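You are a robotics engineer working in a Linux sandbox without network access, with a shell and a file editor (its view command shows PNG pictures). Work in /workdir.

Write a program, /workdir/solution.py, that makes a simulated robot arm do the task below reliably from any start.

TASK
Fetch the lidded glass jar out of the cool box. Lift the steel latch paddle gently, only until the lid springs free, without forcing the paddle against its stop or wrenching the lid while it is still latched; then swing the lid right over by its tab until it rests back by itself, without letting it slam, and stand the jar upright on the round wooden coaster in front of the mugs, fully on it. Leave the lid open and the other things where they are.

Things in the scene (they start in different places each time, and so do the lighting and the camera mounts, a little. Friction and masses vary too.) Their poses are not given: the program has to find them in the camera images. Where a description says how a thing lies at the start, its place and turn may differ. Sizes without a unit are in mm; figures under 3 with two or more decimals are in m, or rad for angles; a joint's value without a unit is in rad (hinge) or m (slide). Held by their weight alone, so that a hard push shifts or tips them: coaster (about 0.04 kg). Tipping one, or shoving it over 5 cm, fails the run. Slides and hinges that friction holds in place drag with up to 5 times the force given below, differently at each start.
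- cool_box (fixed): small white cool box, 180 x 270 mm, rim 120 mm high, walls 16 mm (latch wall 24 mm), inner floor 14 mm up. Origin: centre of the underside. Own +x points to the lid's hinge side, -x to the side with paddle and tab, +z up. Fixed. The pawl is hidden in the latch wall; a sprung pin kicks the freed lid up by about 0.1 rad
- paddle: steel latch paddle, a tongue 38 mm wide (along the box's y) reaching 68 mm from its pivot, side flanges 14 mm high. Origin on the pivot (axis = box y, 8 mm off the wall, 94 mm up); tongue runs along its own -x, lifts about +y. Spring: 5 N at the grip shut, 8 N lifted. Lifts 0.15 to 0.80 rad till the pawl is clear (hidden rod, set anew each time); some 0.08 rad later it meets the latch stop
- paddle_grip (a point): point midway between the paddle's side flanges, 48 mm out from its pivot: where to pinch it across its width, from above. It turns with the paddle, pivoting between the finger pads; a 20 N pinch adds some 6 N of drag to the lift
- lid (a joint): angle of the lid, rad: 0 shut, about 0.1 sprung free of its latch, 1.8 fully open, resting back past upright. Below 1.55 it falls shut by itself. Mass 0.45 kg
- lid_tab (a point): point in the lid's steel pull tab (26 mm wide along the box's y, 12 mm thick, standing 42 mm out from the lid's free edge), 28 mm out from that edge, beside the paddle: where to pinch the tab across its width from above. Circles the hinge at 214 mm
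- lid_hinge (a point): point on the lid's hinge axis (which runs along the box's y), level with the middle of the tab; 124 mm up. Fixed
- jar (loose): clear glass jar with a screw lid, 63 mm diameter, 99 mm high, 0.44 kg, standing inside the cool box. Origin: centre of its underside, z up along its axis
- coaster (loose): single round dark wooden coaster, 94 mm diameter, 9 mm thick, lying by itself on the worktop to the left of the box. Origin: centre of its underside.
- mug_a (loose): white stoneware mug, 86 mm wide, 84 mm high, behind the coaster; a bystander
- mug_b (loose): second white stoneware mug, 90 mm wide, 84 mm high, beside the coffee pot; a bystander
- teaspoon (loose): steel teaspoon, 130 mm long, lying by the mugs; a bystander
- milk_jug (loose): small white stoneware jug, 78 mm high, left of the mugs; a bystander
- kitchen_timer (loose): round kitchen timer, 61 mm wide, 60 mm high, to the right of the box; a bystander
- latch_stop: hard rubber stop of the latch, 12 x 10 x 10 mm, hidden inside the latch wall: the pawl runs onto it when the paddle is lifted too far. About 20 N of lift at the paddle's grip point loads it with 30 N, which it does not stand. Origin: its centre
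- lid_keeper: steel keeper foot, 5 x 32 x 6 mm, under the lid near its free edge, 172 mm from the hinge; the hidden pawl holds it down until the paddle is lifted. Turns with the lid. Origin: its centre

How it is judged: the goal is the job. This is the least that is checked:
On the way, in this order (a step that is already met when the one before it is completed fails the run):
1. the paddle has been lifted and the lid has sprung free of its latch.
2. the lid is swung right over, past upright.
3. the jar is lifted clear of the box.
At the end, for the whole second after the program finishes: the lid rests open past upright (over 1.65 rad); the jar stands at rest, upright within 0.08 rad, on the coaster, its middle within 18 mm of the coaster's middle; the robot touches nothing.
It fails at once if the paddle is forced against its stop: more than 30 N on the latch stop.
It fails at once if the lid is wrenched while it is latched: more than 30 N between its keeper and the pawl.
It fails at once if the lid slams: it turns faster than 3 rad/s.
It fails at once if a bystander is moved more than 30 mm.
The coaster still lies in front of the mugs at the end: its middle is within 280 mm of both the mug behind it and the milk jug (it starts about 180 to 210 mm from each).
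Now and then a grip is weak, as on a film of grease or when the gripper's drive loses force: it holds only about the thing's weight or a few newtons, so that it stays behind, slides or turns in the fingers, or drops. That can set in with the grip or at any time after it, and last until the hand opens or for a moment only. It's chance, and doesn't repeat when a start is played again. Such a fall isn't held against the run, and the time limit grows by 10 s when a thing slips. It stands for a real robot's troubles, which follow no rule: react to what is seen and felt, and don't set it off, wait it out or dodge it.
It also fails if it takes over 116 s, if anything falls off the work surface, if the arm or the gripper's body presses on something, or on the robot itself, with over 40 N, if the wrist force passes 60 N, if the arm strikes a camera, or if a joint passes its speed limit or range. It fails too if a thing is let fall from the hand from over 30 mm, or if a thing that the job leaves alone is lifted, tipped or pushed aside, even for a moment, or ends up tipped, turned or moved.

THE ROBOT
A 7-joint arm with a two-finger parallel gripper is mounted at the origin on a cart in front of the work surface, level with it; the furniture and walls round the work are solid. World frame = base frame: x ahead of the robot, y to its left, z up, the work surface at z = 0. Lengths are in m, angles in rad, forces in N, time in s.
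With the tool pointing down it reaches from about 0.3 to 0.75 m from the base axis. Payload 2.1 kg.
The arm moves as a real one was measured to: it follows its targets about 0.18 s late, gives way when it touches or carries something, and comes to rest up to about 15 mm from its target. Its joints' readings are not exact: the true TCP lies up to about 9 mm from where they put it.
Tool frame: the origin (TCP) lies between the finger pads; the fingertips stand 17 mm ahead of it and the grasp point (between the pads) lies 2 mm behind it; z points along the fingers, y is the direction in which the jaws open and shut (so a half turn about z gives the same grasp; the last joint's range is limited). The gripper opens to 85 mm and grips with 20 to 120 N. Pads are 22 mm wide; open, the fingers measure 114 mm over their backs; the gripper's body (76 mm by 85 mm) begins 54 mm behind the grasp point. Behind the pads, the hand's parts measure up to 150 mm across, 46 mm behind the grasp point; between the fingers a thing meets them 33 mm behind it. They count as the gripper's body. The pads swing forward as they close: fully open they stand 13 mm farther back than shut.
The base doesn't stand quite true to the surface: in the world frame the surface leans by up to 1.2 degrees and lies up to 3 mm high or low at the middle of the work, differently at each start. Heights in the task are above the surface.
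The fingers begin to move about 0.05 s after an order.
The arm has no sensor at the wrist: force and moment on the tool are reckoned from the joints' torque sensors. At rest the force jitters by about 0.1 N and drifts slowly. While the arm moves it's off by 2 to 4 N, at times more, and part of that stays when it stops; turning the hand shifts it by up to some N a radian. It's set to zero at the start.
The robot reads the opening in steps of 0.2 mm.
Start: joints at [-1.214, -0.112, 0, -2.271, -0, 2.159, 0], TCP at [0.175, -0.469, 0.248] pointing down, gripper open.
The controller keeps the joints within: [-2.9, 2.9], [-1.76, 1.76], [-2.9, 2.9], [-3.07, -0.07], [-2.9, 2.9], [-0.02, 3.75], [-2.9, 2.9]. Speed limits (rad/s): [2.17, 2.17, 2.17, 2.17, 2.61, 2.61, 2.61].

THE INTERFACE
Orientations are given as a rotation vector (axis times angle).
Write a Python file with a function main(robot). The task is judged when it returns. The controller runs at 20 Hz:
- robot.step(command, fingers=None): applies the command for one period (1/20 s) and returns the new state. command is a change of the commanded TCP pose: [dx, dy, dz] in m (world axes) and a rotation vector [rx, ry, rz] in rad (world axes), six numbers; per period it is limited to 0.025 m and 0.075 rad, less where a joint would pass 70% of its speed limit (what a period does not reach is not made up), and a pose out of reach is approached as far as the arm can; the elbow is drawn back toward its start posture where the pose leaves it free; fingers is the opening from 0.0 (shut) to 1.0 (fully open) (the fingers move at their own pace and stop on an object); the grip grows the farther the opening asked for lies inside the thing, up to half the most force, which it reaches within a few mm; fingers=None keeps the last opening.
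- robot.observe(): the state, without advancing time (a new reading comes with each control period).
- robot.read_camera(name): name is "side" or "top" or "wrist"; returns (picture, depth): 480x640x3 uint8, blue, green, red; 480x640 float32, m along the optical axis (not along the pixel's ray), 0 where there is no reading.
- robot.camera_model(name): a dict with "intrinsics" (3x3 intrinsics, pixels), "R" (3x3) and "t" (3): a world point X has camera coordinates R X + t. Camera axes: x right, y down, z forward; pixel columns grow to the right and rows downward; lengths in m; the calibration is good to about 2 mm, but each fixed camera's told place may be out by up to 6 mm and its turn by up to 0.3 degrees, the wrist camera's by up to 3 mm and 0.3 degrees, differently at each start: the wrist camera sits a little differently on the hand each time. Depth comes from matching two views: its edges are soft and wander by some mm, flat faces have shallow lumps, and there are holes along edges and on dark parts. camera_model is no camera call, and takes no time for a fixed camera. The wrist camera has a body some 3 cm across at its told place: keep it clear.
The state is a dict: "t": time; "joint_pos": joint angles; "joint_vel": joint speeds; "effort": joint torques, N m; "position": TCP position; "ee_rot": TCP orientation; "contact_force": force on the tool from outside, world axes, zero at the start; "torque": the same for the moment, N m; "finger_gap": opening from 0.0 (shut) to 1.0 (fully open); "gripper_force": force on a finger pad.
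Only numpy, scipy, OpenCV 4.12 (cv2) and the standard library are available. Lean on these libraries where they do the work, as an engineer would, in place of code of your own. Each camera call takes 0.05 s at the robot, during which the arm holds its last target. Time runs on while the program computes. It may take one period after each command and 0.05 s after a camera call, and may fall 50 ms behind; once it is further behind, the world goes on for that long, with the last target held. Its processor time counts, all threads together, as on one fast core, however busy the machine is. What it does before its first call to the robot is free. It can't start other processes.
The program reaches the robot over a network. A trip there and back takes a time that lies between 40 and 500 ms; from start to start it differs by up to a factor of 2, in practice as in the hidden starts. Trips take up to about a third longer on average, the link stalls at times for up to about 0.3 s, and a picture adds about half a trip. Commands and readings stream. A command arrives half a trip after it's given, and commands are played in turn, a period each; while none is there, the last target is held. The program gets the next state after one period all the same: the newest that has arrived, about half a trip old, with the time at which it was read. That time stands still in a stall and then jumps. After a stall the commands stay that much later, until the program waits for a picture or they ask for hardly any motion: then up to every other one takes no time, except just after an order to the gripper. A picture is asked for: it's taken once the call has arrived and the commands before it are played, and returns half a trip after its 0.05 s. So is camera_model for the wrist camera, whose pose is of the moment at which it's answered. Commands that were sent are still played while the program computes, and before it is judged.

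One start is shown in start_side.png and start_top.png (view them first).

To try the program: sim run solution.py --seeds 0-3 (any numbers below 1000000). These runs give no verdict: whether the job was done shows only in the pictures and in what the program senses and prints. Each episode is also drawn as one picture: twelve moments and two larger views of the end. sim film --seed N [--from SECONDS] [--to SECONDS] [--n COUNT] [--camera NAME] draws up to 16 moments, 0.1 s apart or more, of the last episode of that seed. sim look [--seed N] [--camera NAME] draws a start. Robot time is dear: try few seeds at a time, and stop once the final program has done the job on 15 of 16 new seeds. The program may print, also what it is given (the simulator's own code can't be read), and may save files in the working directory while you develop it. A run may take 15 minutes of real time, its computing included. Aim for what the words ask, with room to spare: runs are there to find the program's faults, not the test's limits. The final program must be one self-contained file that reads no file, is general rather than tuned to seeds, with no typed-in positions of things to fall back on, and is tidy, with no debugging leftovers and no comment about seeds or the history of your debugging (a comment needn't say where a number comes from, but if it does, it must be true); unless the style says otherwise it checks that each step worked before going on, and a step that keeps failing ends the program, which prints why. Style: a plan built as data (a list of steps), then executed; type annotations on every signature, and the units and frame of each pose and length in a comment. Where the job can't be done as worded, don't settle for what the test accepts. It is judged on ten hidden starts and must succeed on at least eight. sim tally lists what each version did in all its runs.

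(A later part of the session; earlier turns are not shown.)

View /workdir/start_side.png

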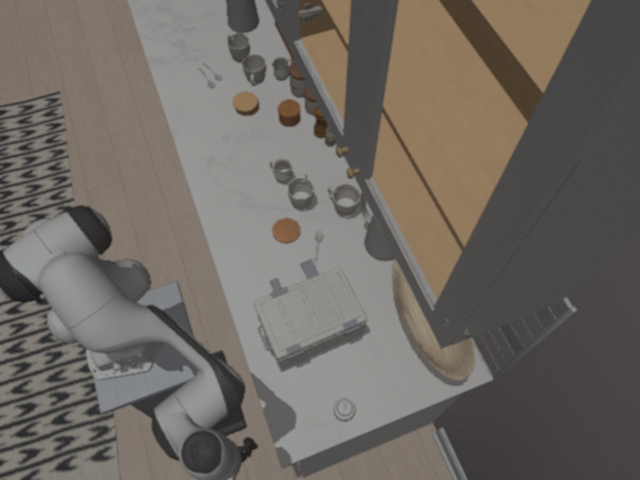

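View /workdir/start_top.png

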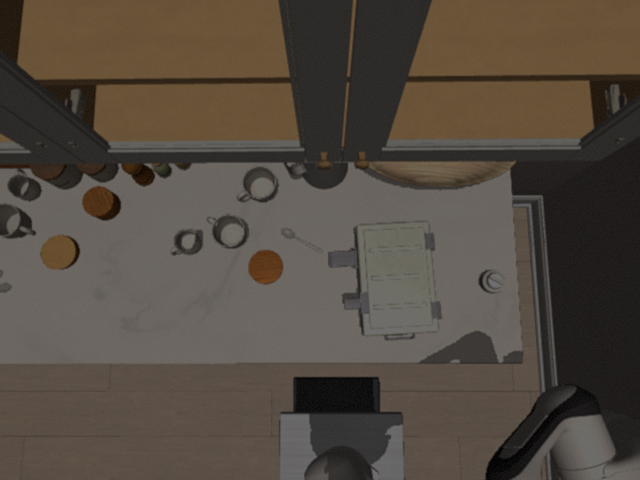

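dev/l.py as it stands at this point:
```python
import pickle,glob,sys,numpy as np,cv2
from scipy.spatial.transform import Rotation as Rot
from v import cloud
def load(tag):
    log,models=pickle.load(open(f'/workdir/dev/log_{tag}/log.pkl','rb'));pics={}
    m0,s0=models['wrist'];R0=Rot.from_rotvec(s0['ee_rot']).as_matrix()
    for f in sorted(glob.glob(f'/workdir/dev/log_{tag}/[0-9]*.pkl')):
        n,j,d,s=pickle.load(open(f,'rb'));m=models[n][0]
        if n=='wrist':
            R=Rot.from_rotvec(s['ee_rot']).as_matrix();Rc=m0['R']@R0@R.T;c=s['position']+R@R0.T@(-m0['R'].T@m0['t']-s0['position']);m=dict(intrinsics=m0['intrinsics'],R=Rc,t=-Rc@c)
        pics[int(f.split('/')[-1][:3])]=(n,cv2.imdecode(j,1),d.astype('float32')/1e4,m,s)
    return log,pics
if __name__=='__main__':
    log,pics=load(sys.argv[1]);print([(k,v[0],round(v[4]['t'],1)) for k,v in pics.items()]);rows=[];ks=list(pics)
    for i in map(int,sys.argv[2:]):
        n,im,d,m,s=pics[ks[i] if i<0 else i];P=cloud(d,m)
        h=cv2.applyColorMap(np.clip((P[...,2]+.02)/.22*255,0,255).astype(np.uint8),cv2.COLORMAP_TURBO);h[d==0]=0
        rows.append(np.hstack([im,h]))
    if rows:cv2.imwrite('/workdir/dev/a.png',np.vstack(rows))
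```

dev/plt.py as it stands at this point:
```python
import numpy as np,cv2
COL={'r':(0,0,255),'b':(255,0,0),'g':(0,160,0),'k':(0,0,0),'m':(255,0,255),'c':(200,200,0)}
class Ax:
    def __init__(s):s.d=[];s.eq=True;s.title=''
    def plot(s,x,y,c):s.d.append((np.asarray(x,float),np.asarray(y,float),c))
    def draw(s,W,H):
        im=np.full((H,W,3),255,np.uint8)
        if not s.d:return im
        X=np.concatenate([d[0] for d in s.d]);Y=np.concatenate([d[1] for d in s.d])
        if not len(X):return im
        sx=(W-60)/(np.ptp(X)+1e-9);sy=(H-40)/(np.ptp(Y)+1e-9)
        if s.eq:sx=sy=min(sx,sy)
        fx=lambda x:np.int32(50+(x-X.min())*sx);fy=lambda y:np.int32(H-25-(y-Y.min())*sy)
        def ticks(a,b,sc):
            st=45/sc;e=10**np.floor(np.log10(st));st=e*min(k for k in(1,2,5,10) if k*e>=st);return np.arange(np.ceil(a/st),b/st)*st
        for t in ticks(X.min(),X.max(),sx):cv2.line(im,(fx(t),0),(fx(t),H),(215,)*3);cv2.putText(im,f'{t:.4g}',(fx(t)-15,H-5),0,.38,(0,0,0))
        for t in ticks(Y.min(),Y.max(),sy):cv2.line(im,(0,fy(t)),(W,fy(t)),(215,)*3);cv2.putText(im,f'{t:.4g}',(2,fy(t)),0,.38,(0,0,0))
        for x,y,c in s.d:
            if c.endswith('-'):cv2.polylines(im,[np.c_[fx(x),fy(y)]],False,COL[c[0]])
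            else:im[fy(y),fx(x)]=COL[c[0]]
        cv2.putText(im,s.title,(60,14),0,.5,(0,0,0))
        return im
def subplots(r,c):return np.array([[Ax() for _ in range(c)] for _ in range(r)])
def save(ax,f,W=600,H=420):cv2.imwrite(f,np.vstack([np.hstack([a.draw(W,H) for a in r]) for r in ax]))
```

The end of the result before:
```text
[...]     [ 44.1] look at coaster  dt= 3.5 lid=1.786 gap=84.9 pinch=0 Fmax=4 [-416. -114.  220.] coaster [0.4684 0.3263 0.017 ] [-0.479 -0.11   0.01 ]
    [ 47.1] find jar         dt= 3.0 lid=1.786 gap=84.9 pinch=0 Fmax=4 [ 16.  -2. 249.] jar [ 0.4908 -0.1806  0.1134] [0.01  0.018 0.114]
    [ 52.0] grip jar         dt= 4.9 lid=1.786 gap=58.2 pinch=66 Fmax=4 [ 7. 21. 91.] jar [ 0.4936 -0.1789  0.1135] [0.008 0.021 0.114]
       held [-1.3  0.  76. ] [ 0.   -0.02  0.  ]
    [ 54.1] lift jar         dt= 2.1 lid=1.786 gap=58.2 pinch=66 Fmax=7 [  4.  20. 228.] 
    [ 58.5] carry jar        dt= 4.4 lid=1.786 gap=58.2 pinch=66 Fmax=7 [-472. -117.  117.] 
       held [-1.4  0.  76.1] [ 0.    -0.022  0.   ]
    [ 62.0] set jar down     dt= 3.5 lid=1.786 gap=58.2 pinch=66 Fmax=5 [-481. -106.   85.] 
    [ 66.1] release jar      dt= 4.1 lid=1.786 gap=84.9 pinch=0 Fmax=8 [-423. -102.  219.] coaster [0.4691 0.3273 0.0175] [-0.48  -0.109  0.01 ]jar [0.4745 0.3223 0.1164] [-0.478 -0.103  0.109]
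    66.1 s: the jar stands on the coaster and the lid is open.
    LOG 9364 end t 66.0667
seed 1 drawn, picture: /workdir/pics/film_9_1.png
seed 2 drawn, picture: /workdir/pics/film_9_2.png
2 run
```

View /workdir/pics/film_9_1.png

```bash
cd /workdir/dev; python3 l.py 7881 -4 -3 -2 -1; cp a.png b.png; cat > tr.py <<'E'
from l import *
import plt
log,pics=load(sys.argv[1]);t0,t1=float(sys.argv[2]),float(sys.argv[3])
t=np.array([l[0]['t'] for l in log]);k=(t>t0)&(t<t1)
g=lambda n:np.array([l[0][n] for l in log])
P=g('position');C=np.array([l[1] for l in log])+P[0];F=g('contact_force')
ax=plt.subplots(4,1)
for a in ax.flat:a.eq=False
for i,c in enumerate('rgb'):
    ax[0,0].plot(t[k],(P-P[k][-1])[k,i]*1e3,c+'-');ax[0,0].plot(t[k],(C-P[k][-1])[k,i]*1e3,c);ax[1,0].plot(t[k],F[k,i],c+'-');ax[3,0].plot(t[k],(P-C)[k,i]*1e3,c+'-')
ax[2,0].plot(t[k],g('finger_gap')[k]*85,'k-');ax[2,0].plot(t[k],g('gripper_force')[k],'r-')
plt.save(ax,'a.png',1400,280)
E
python3 tr.py 7881 7.5 27; cp a.png c.png;  python3 tr.py 7881 60 67
```

View /workdir/dev/b.png

View /workdir/dev/c.png

View /workdir/dev/a.png

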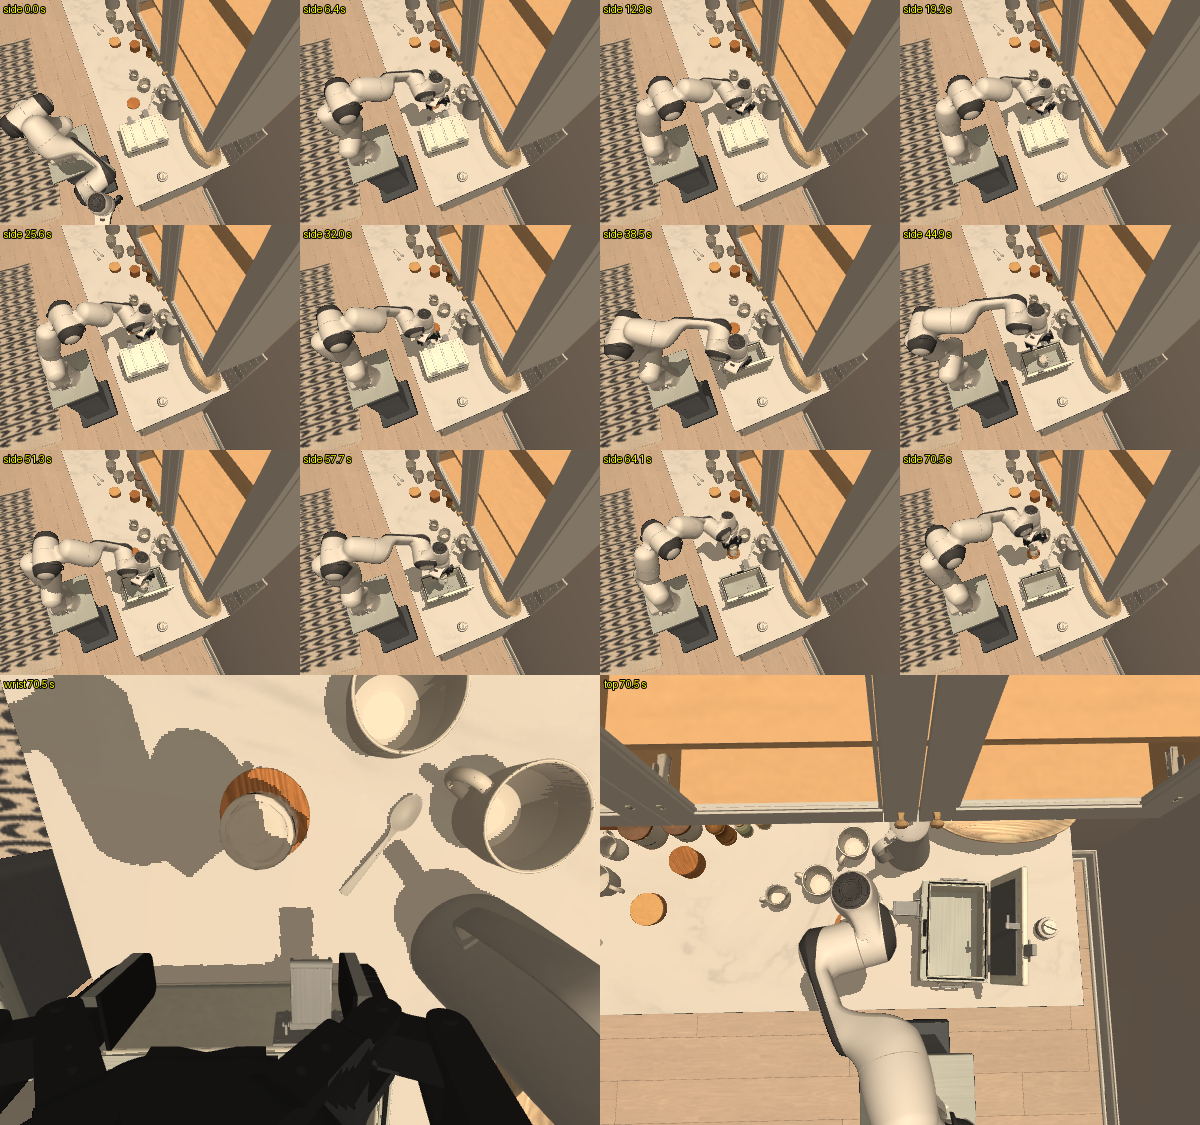

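```text
[(0, 'top', 0.6), (1, 'wrist', 4.7), (2, 'wrist', 5.1), (3, 'wrist', 5.5), (4, 'wrist', 8.0), (5, 'side', 12.1), (18, 'side', 23.2), (19, 'wrist', 28.6), (20, 'wrist', 30.3), (21, 'wrist', 39.3), (22, 'wrist', 41.0), (23, 'wrist', 44.8), (24, 'wrist', 47.5), (25, 'wrist', 49.8), (26, 'wrist', 51.7), (27, 'wrist', 57.3), (28, 'wrist', 61.0), (29, 'wrist', 68.9)]
```

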